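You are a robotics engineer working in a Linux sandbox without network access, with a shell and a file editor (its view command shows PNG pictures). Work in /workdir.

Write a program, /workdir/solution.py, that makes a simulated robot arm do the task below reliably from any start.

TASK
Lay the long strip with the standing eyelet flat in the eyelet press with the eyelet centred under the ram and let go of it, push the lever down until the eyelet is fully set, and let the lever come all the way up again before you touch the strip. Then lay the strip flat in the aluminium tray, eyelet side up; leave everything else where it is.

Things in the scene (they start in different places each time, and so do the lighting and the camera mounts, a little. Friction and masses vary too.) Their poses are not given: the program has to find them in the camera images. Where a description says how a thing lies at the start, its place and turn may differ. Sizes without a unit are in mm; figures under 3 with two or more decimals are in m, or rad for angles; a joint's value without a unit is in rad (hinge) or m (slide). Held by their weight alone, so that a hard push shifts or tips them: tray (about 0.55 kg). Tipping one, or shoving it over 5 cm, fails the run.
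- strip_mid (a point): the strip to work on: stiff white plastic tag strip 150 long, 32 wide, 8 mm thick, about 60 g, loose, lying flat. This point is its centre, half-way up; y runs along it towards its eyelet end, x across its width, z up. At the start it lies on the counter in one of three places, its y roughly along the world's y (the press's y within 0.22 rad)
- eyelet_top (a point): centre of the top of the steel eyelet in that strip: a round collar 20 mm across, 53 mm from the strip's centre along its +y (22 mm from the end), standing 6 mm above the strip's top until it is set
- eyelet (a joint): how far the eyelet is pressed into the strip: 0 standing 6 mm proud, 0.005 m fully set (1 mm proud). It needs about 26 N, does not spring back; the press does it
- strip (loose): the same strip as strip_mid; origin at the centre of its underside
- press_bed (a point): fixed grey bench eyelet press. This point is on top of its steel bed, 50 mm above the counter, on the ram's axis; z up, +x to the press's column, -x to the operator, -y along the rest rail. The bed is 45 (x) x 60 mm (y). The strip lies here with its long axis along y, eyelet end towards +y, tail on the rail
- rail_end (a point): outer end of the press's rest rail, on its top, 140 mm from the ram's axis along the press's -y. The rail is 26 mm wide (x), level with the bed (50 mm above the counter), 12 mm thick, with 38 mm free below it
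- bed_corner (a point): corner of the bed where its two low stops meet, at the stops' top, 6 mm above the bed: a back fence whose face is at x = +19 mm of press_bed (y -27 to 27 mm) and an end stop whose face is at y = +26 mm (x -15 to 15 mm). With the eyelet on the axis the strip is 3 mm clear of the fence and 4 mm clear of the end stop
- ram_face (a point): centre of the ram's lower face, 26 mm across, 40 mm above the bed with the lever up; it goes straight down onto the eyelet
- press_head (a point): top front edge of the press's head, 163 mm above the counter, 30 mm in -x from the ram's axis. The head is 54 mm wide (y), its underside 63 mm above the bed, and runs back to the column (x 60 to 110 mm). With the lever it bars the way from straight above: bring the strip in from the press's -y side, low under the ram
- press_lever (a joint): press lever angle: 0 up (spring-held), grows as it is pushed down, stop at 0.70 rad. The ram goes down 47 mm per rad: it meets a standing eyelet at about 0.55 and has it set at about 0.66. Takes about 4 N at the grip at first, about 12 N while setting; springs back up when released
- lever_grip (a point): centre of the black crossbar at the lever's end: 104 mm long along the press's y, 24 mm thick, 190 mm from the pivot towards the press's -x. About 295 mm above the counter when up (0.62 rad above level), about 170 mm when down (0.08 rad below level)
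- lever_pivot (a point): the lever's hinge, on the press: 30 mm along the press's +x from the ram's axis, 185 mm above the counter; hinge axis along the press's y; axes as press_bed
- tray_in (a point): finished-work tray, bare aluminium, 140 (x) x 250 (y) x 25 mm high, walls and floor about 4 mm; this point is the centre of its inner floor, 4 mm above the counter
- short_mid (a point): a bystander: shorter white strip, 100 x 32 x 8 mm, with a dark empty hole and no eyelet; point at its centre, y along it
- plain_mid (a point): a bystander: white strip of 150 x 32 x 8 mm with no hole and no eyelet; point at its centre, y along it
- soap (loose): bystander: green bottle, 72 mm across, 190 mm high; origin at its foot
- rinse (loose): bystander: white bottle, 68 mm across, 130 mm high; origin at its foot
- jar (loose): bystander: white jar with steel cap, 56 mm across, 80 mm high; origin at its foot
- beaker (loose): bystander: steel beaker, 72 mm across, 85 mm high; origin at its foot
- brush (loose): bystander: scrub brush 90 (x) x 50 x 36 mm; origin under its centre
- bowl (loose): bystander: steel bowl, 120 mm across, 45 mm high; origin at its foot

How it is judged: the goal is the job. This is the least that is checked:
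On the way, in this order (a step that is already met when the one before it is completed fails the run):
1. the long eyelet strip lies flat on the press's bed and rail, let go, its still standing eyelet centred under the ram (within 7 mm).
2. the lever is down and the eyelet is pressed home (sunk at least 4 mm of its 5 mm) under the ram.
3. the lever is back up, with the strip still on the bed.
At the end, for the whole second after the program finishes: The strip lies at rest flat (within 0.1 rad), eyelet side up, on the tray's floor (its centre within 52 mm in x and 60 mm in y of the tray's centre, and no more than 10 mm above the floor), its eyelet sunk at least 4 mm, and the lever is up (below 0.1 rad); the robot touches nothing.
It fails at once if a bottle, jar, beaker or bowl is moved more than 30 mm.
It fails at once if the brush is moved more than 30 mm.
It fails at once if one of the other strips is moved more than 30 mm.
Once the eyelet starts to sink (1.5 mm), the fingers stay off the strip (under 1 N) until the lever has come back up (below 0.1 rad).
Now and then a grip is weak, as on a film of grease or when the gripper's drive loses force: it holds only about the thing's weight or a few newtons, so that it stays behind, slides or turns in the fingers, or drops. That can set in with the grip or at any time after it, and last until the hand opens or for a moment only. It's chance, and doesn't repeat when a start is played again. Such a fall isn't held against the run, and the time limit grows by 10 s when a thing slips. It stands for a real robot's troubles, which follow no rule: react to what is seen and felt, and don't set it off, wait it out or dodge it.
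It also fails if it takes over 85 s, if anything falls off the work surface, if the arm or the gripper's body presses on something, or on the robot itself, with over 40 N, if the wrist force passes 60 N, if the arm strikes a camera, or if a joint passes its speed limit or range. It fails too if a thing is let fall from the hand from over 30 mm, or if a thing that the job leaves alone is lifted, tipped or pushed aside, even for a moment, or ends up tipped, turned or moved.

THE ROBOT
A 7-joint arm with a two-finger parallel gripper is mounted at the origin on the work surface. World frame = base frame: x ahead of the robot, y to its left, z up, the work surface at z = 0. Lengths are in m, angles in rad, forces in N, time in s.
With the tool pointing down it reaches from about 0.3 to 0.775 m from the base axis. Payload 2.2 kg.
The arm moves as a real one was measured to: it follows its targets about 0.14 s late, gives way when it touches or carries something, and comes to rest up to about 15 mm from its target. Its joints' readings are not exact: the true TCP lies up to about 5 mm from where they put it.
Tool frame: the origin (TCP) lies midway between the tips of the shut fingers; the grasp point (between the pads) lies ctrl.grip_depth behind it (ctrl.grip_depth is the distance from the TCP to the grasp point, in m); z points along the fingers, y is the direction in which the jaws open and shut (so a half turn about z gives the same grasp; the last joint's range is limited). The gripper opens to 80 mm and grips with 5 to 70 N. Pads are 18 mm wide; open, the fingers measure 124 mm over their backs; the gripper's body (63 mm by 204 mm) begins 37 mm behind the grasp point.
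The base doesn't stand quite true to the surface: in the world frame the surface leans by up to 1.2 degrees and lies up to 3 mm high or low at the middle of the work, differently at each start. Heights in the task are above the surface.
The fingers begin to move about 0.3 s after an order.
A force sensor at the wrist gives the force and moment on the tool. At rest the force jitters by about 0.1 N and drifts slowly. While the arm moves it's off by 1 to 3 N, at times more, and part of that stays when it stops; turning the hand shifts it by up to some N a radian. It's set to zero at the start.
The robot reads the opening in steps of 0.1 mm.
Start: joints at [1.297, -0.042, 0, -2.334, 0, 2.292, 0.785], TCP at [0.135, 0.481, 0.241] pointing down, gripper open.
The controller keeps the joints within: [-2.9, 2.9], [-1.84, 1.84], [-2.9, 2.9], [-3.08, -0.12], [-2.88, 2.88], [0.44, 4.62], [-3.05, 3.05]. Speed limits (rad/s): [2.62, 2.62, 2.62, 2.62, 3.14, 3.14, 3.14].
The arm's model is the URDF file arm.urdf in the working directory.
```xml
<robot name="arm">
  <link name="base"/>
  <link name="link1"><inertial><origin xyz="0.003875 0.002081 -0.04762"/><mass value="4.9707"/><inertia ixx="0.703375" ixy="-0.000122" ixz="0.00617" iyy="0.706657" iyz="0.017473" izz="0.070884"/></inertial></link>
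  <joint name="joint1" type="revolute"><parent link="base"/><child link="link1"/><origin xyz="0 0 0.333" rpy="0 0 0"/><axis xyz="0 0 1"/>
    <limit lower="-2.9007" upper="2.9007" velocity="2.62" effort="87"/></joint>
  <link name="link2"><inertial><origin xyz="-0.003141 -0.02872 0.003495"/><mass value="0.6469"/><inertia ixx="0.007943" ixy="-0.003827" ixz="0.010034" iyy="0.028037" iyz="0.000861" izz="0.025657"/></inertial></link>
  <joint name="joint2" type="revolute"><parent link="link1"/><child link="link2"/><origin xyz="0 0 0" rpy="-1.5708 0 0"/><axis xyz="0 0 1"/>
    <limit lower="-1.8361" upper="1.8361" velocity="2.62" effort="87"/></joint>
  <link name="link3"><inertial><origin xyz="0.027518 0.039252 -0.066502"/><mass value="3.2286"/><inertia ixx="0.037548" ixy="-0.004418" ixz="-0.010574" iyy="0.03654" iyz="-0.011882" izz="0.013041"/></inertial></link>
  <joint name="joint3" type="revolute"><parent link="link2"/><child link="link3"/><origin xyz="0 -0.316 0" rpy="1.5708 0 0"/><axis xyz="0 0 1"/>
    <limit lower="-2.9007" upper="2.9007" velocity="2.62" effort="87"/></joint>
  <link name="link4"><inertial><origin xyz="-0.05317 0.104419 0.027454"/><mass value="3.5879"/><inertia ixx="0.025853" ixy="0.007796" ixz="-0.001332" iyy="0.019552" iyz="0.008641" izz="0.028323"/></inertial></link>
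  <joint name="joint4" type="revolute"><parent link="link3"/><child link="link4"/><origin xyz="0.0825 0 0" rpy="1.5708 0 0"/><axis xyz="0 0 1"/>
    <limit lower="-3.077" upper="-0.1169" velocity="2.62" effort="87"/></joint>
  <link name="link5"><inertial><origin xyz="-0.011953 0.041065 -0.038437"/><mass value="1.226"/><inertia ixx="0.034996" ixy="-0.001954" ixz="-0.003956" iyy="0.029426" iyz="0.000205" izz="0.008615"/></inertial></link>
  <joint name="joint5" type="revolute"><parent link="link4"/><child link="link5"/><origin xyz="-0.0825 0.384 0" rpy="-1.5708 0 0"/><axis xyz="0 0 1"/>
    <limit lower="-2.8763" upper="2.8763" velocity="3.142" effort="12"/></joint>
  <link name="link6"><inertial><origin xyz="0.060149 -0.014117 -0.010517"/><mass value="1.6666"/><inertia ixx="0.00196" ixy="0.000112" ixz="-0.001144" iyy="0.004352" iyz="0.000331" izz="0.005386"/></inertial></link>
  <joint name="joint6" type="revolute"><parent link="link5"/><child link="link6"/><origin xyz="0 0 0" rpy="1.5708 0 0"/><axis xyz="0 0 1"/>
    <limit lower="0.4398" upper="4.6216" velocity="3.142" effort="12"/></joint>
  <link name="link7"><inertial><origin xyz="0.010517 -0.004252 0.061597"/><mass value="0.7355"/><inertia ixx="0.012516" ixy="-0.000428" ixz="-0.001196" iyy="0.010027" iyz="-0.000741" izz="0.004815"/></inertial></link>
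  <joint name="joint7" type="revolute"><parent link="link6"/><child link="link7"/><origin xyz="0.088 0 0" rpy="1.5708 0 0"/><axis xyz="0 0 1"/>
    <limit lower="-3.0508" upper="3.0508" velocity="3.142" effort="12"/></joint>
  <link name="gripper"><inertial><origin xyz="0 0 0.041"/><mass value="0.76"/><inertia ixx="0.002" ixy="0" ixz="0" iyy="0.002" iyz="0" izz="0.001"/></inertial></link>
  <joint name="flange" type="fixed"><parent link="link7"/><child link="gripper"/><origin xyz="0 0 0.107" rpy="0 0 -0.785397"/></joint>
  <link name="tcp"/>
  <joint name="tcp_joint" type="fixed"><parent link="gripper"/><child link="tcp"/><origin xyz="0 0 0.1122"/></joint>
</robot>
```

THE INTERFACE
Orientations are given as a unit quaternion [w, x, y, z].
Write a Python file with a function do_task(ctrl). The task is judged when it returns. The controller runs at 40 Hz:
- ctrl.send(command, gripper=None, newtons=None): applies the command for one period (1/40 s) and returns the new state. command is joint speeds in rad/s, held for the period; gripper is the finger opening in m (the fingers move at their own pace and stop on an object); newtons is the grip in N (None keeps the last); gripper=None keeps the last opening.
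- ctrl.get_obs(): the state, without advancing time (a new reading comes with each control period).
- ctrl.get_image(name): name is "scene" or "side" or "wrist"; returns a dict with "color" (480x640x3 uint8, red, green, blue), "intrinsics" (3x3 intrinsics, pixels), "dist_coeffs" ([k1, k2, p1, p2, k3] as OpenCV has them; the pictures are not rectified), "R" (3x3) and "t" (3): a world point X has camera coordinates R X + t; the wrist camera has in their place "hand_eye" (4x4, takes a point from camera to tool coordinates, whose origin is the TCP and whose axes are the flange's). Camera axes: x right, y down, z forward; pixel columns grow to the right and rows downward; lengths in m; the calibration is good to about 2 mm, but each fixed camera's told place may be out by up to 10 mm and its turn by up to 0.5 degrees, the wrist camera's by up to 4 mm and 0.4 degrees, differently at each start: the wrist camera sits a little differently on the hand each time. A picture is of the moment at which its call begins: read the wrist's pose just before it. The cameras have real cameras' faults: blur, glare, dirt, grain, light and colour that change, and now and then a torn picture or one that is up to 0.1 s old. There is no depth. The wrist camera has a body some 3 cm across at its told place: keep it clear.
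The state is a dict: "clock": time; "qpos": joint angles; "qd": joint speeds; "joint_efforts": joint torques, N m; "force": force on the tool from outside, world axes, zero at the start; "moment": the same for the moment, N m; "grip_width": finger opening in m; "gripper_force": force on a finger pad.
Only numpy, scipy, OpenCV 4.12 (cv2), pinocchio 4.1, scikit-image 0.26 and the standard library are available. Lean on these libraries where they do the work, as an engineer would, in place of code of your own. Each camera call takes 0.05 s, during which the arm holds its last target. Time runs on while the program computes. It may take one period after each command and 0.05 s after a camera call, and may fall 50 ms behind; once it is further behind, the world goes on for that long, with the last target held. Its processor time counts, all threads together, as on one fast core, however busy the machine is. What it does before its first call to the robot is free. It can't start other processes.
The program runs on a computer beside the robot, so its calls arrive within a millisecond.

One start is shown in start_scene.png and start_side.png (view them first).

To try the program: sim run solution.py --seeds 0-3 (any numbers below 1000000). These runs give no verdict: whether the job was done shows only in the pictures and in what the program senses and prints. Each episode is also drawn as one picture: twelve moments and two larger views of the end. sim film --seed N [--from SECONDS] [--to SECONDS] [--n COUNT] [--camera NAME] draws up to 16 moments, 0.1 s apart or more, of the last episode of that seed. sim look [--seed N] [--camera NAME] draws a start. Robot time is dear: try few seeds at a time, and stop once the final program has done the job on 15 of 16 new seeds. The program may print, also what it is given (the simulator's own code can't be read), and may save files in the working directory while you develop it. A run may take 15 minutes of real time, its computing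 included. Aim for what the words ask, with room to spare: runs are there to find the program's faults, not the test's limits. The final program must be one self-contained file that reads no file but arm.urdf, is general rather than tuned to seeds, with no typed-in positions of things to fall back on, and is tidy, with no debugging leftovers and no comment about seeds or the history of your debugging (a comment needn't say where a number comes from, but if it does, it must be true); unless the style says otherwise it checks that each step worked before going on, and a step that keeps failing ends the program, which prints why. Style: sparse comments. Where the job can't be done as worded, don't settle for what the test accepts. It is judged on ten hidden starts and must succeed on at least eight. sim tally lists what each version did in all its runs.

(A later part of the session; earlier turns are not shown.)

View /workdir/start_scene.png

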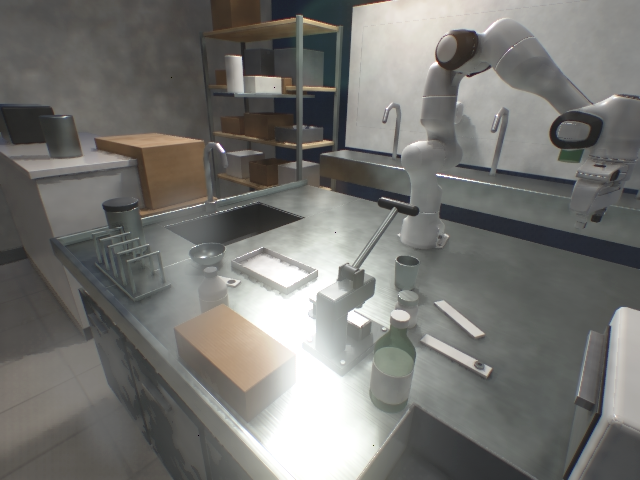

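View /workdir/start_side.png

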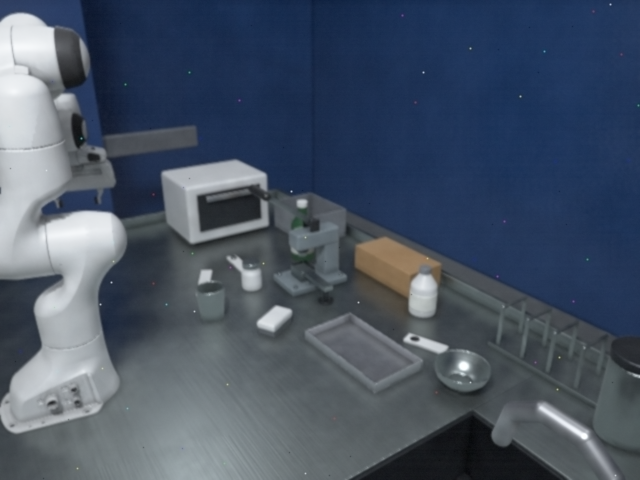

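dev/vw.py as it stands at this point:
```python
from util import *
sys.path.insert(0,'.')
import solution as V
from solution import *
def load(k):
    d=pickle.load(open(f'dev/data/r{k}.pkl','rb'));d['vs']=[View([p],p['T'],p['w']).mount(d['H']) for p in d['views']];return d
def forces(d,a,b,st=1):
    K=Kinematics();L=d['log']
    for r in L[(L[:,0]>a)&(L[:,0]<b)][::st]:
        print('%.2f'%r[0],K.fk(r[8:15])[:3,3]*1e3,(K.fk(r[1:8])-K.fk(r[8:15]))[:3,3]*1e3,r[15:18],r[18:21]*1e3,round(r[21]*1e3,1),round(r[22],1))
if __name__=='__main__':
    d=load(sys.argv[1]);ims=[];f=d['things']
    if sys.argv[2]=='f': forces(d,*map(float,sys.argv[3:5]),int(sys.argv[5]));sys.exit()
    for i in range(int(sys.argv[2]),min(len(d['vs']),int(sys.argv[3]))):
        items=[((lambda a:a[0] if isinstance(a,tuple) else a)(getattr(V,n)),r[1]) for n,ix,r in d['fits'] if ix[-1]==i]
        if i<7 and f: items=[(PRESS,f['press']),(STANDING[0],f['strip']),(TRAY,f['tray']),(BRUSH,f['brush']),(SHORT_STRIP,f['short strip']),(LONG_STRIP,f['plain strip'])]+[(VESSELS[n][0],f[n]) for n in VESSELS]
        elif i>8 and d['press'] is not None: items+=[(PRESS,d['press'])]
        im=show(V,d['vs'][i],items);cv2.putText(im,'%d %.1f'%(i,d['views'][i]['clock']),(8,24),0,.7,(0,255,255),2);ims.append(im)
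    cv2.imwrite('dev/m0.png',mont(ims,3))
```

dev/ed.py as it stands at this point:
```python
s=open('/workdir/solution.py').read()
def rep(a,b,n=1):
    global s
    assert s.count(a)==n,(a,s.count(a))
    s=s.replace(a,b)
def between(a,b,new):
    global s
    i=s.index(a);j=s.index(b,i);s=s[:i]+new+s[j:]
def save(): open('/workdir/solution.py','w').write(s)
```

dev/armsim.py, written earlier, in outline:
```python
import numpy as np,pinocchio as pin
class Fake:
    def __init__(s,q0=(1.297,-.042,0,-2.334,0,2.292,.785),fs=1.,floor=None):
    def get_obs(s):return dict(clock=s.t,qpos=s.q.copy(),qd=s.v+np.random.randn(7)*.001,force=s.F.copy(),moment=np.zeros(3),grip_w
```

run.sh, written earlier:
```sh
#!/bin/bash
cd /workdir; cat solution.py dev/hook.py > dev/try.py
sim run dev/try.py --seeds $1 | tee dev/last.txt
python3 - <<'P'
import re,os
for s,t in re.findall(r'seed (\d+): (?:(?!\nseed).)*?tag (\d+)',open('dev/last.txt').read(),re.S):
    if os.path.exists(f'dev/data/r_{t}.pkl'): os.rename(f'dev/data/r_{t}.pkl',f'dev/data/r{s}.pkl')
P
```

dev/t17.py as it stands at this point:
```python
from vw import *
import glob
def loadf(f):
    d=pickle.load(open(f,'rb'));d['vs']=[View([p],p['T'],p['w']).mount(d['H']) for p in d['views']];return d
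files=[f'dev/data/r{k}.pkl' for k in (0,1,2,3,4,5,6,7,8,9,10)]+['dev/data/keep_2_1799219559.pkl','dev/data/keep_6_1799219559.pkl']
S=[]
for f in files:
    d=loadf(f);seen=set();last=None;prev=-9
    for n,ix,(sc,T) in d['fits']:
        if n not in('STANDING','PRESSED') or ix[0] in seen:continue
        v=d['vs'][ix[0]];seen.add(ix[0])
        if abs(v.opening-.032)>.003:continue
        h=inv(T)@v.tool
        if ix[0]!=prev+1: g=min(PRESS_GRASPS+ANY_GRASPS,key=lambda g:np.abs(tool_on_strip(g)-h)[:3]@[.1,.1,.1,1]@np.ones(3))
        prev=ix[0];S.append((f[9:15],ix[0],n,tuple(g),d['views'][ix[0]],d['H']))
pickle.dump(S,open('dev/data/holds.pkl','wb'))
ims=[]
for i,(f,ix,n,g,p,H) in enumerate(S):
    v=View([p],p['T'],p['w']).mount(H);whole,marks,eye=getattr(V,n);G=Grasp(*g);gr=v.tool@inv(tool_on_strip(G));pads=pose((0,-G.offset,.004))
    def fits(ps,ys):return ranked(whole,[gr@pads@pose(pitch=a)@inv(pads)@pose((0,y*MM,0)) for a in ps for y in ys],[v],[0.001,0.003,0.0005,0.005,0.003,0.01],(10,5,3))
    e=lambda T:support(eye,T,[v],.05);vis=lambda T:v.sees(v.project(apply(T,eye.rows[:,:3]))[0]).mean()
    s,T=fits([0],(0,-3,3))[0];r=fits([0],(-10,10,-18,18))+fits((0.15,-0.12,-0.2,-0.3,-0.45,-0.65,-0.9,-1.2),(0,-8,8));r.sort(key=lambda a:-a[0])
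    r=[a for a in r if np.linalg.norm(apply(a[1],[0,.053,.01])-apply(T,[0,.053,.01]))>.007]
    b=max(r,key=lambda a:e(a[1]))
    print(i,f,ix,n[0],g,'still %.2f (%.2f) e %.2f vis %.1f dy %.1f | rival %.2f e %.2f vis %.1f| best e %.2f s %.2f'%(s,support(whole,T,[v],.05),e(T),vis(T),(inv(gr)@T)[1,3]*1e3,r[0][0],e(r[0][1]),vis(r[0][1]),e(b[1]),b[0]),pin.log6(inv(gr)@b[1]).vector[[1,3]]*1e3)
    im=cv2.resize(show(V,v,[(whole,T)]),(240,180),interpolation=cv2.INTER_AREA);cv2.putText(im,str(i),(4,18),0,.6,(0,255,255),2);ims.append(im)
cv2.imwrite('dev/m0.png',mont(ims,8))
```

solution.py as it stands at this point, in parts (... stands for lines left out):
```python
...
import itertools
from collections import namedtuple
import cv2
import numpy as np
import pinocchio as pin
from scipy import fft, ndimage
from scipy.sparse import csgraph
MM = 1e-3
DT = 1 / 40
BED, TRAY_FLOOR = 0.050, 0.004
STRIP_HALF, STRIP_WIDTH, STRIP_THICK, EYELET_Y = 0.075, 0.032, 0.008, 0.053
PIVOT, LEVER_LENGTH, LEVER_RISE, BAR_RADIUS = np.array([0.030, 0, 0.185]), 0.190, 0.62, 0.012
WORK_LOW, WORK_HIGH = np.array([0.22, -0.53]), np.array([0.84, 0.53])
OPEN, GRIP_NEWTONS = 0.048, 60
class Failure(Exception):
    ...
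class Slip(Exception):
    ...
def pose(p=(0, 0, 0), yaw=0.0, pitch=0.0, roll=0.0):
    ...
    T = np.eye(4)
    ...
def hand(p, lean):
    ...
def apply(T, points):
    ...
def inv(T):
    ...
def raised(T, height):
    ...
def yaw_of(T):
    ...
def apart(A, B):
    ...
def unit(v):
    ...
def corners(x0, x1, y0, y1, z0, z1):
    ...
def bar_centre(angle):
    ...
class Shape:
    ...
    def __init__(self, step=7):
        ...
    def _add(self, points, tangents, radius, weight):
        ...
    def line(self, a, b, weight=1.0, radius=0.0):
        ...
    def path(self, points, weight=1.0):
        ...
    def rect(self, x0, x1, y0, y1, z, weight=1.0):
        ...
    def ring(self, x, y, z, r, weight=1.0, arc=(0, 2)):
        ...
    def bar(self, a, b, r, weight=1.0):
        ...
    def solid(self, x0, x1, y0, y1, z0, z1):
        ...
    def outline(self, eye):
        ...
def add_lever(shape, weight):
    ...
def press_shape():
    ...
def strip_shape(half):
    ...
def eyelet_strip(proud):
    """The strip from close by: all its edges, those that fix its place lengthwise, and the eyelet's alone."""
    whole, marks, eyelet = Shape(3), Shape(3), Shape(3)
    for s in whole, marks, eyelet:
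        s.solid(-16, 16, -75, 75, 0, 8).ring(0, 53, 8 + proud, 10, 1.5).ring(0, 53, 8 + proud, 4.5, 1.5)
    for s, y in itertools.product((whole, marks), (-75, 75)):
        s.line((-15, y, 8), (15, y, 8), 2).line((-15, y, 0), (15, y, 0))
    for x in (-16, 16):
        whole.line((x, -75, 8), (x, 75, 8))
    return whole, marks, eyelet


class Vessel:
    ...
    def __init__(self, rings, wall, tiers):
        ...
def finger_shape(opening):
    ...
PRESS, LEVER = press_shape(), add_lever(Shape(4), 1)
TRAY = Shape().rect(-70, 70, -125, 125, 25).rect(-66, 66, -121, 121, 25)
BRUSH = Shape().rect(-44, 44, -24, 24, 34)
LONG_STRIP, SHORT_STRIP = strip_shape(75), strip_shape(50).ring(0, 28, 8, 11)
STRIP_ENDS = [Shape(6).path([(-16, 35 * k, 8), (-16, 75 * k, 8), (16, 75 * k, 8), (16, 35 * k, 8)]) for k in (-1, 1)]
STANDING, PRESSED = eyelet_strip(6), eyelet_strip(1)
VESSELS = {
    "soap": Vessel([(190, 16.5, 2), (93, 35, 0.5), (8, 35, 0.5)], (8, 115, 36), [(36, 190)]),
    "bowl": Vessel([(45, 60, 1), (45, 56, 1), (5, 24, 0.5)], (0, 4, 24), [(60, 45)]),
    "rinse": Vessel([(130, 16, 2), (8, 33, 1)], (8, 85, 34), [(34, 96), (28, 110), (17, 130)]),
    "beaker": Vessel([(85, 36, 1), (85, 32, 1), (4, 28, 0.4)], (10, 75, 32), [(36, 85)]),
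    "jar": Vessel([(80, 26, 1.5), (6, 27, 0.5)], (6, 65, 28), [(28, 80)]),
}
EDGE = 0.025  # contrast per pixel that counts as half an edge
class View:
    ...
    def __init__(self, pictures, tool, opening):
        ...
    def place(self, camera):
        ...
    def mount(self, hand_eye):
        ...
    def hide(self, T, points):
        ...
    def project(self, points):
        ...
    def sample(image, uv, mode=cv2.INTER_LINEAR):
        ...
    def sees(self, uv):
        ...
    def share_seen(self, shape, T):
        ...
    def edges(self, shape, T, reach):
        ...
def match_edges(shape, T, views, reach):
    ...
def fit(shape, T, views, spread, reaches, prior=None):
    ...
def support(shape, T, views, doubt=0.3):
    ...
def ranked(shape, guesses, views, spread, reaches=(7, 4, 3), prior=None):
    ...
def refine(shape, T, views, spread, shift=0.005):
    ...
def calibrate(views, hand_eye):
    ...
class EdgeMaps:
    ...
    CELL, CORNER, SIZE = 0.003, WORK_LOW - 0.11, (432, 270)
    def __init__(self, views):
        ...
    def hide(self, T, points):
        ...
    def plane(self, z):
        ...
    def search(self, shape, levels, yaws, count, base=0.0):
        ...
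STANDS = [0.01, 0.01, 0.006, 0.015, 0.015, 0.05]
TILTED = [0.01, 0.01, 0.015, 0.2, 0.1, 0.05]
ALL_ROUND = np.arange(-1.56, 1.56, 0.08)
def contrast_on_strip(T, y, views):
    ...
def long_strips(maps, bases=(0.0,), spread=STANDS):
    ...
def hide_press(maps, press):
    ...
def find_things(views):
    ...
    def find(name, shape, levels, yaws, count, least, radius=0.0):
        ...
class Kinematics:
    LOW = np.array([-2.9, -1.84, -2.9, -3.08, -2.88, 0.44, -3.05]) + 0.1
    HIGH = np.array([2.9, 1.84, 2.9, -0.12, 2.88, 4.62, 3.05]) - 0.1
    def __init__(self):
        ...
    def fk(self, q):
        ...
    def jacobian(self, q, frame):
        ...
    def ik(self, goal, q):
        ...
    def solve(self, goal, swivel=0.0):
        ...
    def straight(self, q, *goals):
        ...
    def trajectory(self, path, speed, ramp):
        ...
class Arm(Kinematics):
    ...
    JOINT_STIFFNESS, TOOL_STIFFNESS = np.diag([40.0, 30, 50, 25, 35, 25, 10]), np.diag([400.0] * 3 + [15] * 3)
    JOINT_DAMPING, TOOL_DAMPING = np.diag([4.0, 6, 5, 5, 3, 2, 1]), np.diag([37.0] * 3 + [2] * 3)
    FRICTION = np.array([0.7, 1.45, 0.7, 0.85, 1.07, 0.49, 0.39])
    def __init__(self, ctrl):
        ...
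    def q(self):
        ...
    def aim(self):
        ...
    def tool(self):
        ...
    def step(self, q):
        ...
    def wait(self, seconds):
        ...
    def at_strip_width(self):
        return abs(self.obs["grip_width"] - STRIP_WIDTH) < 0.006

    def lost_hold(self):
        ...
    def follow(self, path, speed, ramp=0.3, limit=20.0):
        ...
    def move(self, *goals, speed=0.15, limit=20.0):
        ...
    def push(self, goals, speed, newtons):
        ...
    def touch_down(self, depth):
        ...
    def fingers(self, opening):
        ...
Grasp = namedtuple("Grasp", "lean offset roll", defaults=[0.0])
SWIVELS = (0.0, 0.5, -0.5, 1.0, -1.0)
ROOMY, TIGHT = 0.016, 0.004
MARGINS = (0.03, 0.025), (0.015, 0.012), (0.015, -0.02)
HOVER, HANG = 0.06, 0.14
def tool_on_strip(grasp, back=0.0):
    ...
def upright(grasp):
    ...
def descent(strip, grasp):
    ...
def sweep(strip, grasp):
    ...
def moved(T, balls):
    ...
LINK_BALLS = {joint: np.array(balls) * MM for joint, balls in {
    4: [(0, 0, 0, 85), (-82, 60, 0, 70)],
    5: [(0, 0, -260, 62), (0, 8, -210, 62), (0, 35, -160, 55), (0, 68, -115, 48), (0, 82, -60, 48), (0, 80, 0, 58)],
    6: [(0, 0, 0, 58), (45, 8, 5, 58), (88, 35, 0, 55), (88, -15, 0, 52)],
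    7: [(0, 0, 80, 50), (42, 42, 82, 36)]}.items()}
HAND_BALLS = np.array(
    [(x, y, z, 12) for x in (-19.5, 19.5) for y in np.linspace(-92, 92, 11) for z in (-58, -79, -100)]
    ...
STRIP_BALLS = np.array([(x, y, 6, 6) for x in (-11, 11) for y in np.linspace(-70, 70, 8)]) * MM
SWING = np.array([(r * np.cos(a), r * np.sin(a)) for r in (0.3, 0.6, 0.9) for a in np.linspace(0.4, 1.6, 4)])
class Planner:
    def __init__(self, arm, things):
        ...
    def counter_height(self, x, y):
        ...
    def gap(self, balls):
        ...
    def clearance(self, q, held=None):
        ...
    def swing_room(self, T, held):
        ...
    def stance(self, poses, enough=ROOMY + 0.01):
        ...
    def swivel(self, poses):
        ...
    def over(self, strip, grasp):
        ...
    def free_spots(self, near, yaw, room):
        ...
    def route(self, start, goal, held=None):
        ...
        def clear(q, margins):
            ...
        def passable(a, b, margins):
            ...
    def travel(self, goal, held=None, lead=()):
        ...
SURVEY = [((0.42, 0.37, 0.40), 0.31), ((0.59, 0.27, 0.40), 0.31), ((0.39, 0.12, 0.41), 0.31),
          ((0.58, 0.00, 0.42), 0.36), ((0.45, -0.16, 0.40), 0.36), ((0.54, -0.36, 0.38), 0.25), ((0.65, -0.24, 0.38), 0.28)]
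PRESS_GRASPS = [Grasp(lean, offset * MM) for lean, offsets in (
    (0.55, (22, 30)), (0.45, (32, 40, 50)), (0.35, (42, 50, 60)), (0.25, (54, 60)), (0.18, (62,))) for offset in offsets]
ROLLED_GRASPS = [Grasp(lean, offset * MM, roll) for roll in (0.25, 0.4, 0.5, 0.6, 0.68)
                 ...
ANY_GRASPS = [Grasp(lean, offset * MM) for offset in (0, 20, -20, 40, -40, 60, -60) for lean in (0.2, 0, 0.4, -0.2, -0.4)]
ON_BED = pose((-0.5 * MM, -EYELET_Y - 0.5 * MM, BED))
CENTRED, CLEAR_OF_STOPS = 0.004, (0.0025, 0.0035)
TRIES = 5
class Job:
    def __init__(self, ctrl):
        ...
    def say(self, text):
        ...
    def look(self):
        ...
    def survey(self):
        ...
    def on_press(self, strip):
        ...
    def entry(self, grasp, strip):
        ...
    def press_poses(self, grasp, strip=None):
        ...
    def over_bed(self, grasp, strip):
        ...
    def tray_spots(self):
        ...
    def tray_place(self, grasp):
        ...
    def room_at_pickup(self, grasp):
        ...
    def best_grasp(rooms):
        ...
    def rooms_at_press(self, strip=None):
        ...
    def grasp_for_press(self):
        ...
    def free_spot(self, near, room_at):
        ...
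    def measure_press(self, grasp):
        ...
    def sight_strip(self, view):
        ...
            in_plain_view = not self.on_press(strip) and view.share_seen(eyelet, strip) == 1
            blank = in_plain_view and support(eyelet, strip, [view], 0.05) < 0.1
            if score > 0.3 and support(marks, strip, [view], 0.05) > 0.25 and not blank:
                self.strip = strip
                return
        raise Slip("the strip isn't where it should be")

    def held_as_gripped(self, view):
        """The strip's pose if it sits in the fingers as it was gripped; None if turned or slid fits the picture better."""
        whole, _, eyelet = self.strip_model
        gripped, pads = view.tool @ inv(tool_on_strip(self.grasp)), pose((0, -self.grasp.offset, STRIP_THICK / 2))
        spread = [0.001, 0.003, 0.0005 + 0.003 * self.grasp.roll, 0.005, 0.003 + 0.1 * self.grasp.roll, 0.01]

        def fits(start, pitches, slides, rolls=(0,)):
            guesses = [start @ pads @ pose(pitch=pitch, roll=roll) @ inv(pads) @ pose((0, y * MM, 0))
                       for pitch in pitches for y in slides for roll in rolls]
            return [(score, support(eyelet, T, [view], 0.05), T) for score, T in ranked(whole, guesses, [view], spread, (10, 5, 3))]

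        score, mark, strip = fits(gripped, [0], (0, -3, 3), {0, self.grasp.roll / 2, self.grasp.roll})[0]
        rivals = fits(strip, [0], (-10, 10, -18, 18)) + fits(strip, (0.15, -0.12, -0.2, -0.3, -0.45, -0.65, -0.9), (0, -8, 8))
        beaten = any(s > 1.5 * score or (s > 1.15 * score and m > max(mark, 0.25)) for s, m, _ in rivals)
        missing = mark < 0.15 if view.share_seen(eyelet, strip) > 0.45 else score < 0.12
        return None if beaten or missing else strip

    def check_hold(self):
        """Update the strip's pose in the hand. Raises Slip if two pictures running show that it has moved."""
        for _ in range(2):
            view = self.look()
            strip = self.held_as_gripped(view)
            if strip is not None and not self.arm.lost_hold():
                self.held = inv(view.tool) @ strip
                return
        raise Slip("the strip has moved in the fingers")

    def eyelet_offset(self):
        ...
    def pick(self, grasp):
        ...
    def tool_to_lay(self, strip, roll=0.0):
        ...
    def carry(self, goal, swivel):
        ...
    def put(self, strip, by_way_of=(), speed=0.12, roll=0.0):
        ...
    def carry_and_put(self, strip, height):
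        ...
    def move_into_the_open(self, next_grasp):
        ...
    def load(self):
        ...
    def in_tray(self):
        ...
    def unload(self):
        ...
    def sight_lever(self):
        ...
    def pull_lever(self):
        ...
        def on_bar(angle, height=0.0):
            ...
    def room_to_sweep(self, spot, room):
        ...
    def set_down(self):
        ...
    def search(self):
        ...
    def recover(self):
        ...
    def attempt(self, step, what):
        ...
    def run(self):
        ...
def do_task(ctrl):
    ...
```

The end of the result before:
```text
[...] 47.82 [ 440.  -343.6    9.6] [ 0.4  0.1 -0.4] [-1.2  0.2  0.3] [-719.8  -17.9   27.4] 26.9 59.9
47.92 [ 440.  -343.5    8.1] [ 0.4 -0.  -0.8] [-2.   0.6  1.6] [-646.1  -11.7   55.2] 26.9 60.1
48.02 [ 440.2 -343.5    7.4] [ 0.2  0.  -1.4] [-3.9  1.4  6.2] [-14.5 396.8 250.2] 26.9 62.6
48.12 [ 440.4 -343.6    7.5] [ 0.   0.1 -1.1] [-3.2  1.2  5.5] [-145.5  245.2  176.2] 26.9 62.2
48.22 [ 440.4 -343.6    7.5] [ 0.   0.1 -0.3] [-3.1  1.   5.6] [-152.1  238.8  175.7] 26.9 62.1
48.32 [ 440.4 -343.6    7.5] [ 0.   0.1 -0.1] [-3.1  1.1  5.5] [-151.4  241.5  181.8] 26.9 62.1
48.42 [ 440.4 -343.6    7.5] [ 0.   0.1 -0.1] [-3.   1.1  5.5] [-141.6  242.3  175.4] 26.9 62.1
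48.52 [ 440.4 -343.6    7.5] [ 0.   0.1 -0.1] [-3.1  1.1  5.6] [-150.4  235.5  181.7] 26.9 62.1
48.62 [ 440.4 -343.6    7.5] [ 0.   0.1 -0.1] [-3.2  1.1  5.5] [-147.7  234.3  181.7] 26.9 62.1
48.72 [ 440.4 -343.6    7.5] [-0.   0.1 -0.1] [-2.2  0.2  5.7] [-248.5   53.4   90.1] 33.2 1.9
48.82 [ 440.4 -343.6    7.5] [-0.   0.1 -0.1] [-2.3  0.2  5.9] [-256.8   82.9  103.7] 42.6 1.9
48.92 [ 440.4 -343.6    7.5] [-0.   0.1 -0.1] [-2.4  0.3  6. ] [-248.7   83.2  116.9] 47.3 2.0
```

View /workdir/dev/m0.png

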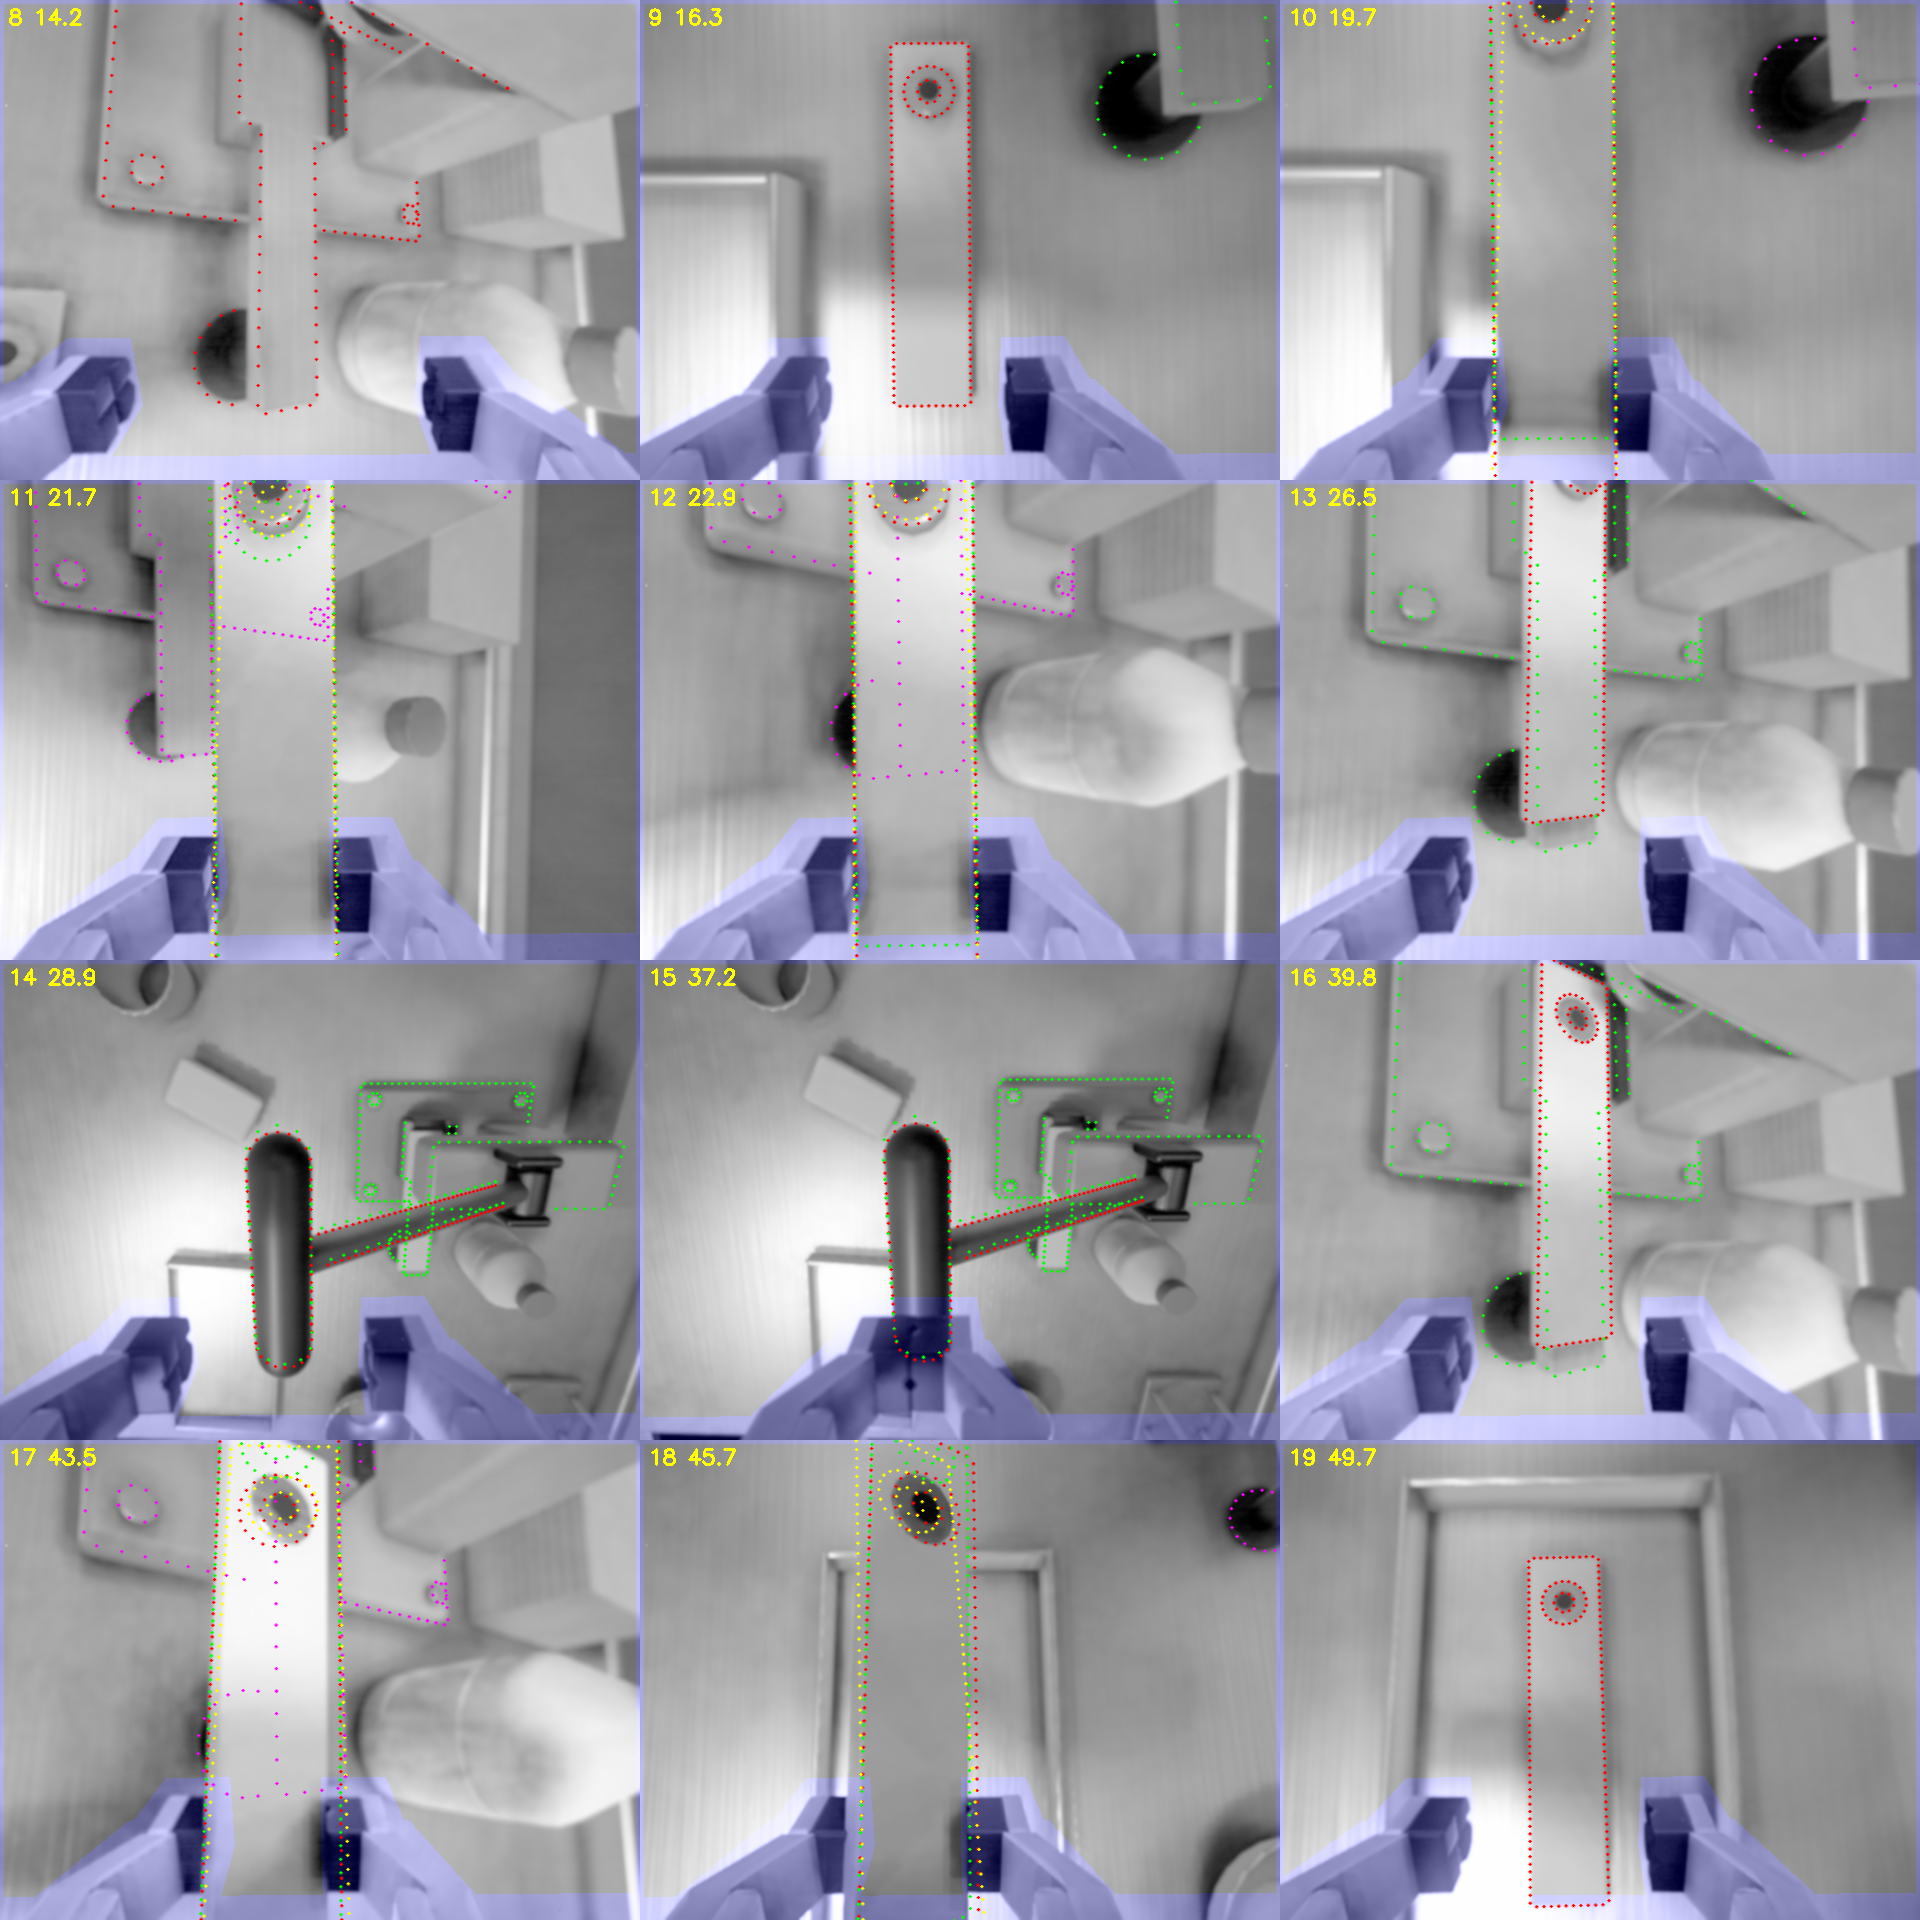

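```bash
cd /workdir && cat > dev/t20.py <<'P'
from vw import *
d=load(101);g=Grasp(.45,.03,.6);ims=[]
for i in (17,18):
    v=d['vs'][i];gr=v.tool@inv(tool_on_strip(g));pads=pose((0,-g.offset,.004))
    whole=eyelet_strip(1)[0];whole.line((-16,-75,0),(-16,75,0)).line((16,-75,0),(16,75,0))
    G=[gr@pads@pose(roll=r)@pose((x*MM,y*MM,z*MM))@inv(pads) for r in(-.3,-.15,0,.15,.3) for x in(-3,0,3) for y in(-3,3) for z in(-3,0,3)]
    for sh in (whole,PRESSED[0]):
        R=ranked(sh,G,[v],[.003,.003,.003,.02,.1,.02],(10,5,3))
        for s,T in R[:1]:print(i,round(s,2),round(support(PRESSED[2],T,[v],.05),2),pin.log6(inv(pads)@inv(gr)@T@pads).vector*1e3)
        ims.append(show(V,v,[(sh,R[0][1])]))
cv2.imwrite('dev/m0.png',mont(ims,2))
P
python3 dev/t20.py
```

View /workdir/dev/m0.png

```text
17 0.49 0.63 [  0.2   2.4  -6.7   5.2 -28.4  -6.9]
17 0.48 0.55 [-0.8  1.3 -4.7  3.7 11.6 -7.3]
18 0.37 0.73 [ 0.1  2.  -4.5 -8.7 50.6 -7.3]
18 0.4 0.72 [ 1.2  2.5 -6.  -2.5 21.3  0.3]
```

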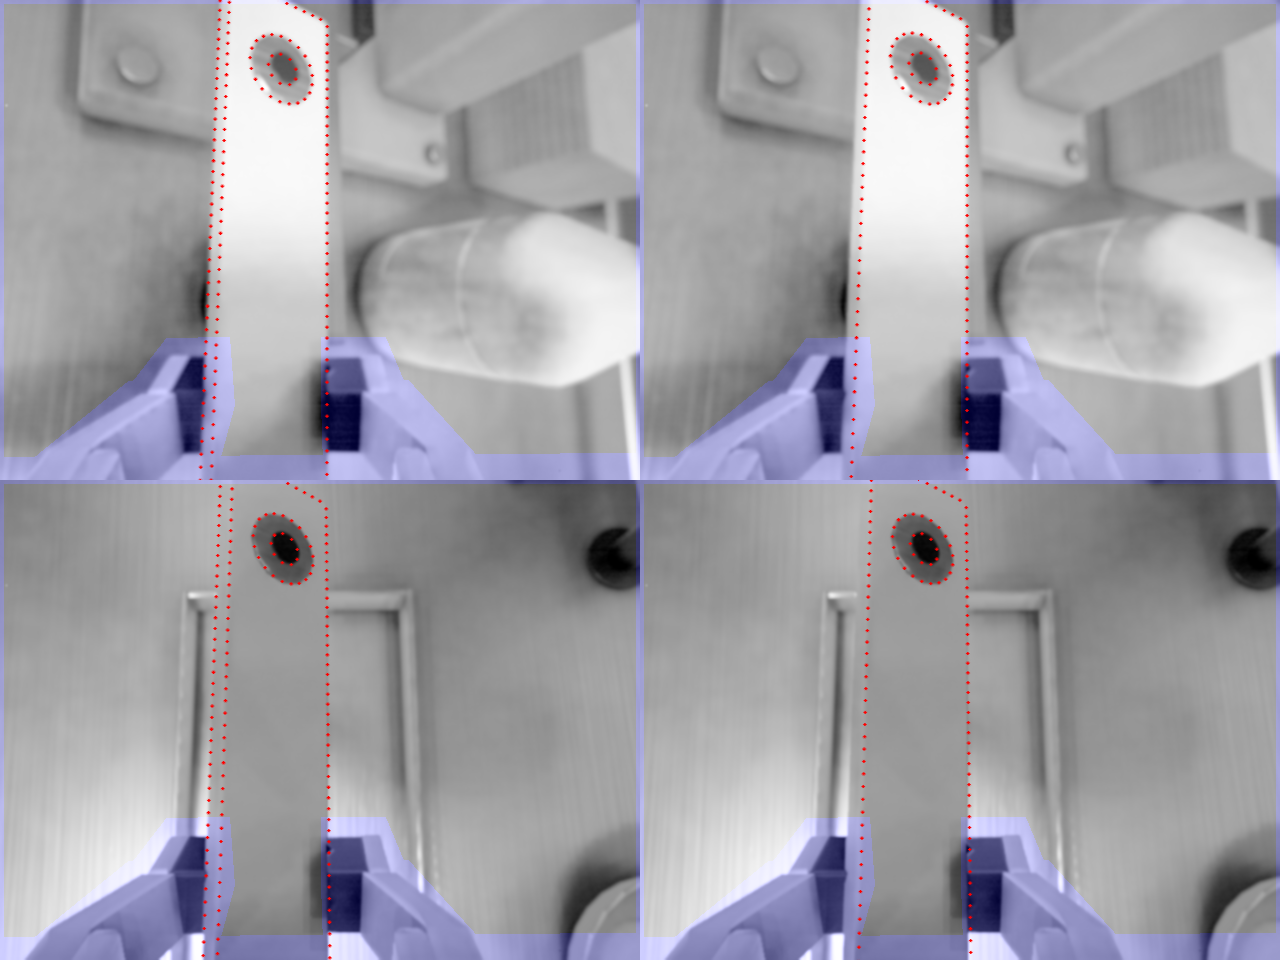

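```bash
cd /workdir && cat > /tmp/e7.py <<'P'
import sys; sys.path.insert(0,'/workdir/dev')
from ed import *
rep('''    for x in (-16, 16):
        whole.line((x, -75, 8), (x, 75, 8))
''','''    for x, z in itertools.product((-16, 16), (0, 8)):
        whole.line((x, -75, z), (x, 75, z), 1 if z else 0.5)
''')
rep('''        return abs(self.obs["grip_width"] - STRIP_WIDTH) < 0.006
''','''        return 0.022 < self.obs["grip_width"] < 0.038
''')
between('    def held_as_gripped','    def check_hold','''    def held_as_gripped(self, view):
        """The strip's pose if it sits in the fingers as it was gripped; None if turned or slid fits the picture better."""
        (whole, _, eyelet), roll = self.strip_model, self.grasp.roll
        gripped, pads = view.tool @ inv(tool_on_strip(self.grasp)), pose((0, -self.grasp.offset, STRIP_THICK / 2))
        spread = [0.001 + 0.003 * roll, 0.003, 0.0005 + 0.004 * roll, 0.005 + 0.02 * roll, 0.003 + 0.1 * roll, 0.01]

        def fits(start, moves):
            found = ranked(whole, [start @ pads @ move @ inv(pads) for move in moves], [view], spread, (10, 5, 3))
            return [(score, support(eyelet, T, [view], 0.05), T) for score, T in found]

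        seats = {(0, 0), (-0.006 * roll, 0), (0, roll / 2), (0, roll)}
        score, mark, strip = fits(gripped, [pose((0, y, z), roll=r) for y in (0, -0.003, 0.003) for z, r in seats])[0]
        slides = [pose((0, y * MM, 0)) for y in (-10, 10, -18, 18)]
        turns = [pose(pitch=pitch) @ pose((0, y * MM, 0))
                 for pitch in (0.15, -0.12, -0.2, -0.3, -0.45, -0.65, -0.9) for y in (0, -8, 8)]
        beaten = any(s > 1.5 * score or (s > 1.15 * score and m > max(mark, 0.25)) for s, m, _ in fits(strip, slides + turns))
        missing = mark < 0.15 if view.share_seen(eyelet, strip) > 0.45 else score < 0.1
        return None if beaten or missing else strip

''')
save()
P
python3 /tmp/e7.py; cat > dev/t21.py <<'P'
from vw import *
from armsim import Fake
S=pickle.load(open('dev/data/holds.pkl','rb'));d=load(101)
S+=[('r101',i,n,g,d['views'][i],d['H']) for i,n,g in ((10,'STANDING',(.3,.042)),(11,'STANDING',(.3,.042)),(12,'STANDING',(.3,.042)),(17,'PRESSED',(.45,.03,.6)),(18,'PRESSED',(.45,.03,.6)))]
j=Job(Fake());bad=[];res={};t=time.time()
for i,(f,ix,n,g,p,H) in enumerate(S):
    v=View([p],p['T'],p['w']).mount(H);j.strip_model=getattr(V,n);G=j.grasp=Grasp(*g);T=j.held_as_gripped(v)
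    if T is None:bad.append(i)
    elif f=='r101':print(pin.log6(tool_on_strip(G)@inv(v.tool)@T).vector*1e3)
    for nm,G2 in dict(turn1=G._replace(lean=G.lean+.12),turn3=G._replace(lean=G.lean+.3),turn8=G._replace(lean=G.lean+.8),slide=G._replace(offset=G.offset+.012)).items():
        j.grasp=G2;res.setdefault(nm,[])
        if j.held_as_gripped(v) is not None:res[nm].append(i)
print('flagged',bad,'(true 37 41 56 67)','missed',res,(time.time()-t)/len(S)/5)
P
python3 dev/t21.py; dev/run.sh 100,103 | grep -v "hold\|fit "
```

```text
seed 100: ran (81.38 s, 6.95 s of it while the program computed)
  peaks (forces smoothed over 0.04 s; joint_speed as a share of its limit): {'wrist_N': 25.68, 'joint_speed': 0.63}
  printed:
      8.2 s  found the press at [0.632 0.055], the strip at [ 0.646 -0.305] and the tray at [ 0.451 -0.284]
     14.1 s  no room to take the strip as the press needs it; moving it to [0.32 0.25]
     14.1 s  pick Grasp(lean=0.2, offset=0.0, roll=0.0) room 27
     19.9 s  the strip has moved in the fingers
     24.4 s  no room to take the strip as the press needs it; moving it to [0.32 0.25]
     24.4 s  pick Grasp(lean=0.2, offset=0.0, roll=0.0) room 32
     29.0 s    picked w=31.6
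     35.3 s  pick Grasp(lean=0.55, offset=0.022, roll=0.0) room 33
     40.0 s    picked w=31.1
     40.8 s  the strip left the fingers
     44.7 s  found the strip at [0.321 0.239 0.004]
     44.7 s  pick Grasp(lean=0.55, offset=0.022, roll=0.0) room 28
     50.7 s    picked w=30.9
     58.5 s  strip on the bed, eyelet [ 0.  -0.5] mm from the ram's axis
     68.5 s  lever pushed to 0.658 rad with 25 N
     68.7 s  pick Grasp(lean=0.45, offset=0.032, roll=0.0) room 17
     74.1 s    picked w=31.2
     80.0 s  strip at [-0. -0.] mm from the tray's centre
     80.0 s  done
    tag 54086 steps 70.1
seed 103: ran (52.33 s, 4.7 s of it while the program computed)
  peaks (forces smoothed over 0.04 s; joint_speed as a share of its limit): {'wrist_N': 25.4, 'joint_speed': 0.54}
  printed:
      8.2 s  found the press at [0.6   0.023], the strip at [ 0.514 -0.229] and the tray at [ 0.368 -0.241]
     14.0 s  pick Grasp(lean=0.25, offset=0.054, roll=0.0) room 16
     19.2 s    picked w=31.2
     25.8 s  strip on the bed, eyelet [-1.1  2.5] mm from the ram's axis
     35.8 s  lever pushed to 0.667 rad with 24 N
     36.1 s  pick Grasp(lean=0.45, offset=0.04, roll=0.0) room 19
     41.4 s    picked w=31.2
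     43.6 s  the strip has moved in the fingers
     51.0 s  strip at [ -1. -20.] mm from the tray's centre
     51.0 s  done
    tag 49382 steps 44.2
seed 100 drawn, picture: /workdir/pics/film_43_100.png
seed 103 drawn, picture: /workdir/pics/film_43_103.png
2 run
Traceback (most recent call last):
  File "/workdir/dev/t21.py", line 12, in <module>
    if j.held_as_gripped(v) is not None:res[nm].append(i)
       ~~~~~~~~~~~~~~~~~^^^
  File "/workdir/solution.py", line 1012, in held_as_gripped
    beaten = any(s > 1.5 * score or (s > 1.15 * score and m > max(mark, 0.25)) for s, m, _ in fits(strip, slides + turns))
                                                                                              ~~~~^^^^^^^^^^^^^^^^^^^^^^^
  File "/workdir/solution.py", line 1005, in fits
    return [(score, support(eyelet, T, [view], 0.05), T) for score, T in found]
                    ~~~~~~~^^^^^^^^^^^^^^^^^^^^^^^^^
  File "/workdir/solution.py", line 321, in support
    matched = match_edges(shape, T, views, 4)
  File "/workdir/solution.py", line 287, in match_edges
    found = [e for e in (view.edges(shape, T, reach) for view in views) if e is not None]
                        ^^^^^^^^^^^^^^^^^^^^^^^^^^^^^^^^^^^^^^^^^^^^^^^
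  File "/workdir/solution.py", line 287, in <genexpr>
    found = [e for e in (view.edges(shape, T, reach) for view in views) if e is not None]
                         ~~~~~~~~~~^^^^^^^^^^^^^^^^^
  File "/workdir/solution.py", line 269, in edges
    keep = self.sees(uv) & (local[:, 2] > 0.03)
           ~~~~~~~~~^^^^
  File "/workdir/solution.py", line 259, in sees
    return self.sample(self.valid, uv, cv2.INTER_NEAREST) > 0
           ~~~~~~~~~~~^^^^^^^^^^^^^^^^^^^^^^^^^^^^^^^^^^^
  File "/workdir/solution.py", line 255, in sample
    values = cv2.remap(image, uv.reshape(len(uv), -1, 2).astype(np.float32), None, mode)
                              ~~~~~~~~~~^^^^^^^^^^^^^^^^
ValueError: cannot reshape array of size 0 into shape (0,newaxis,2)
```

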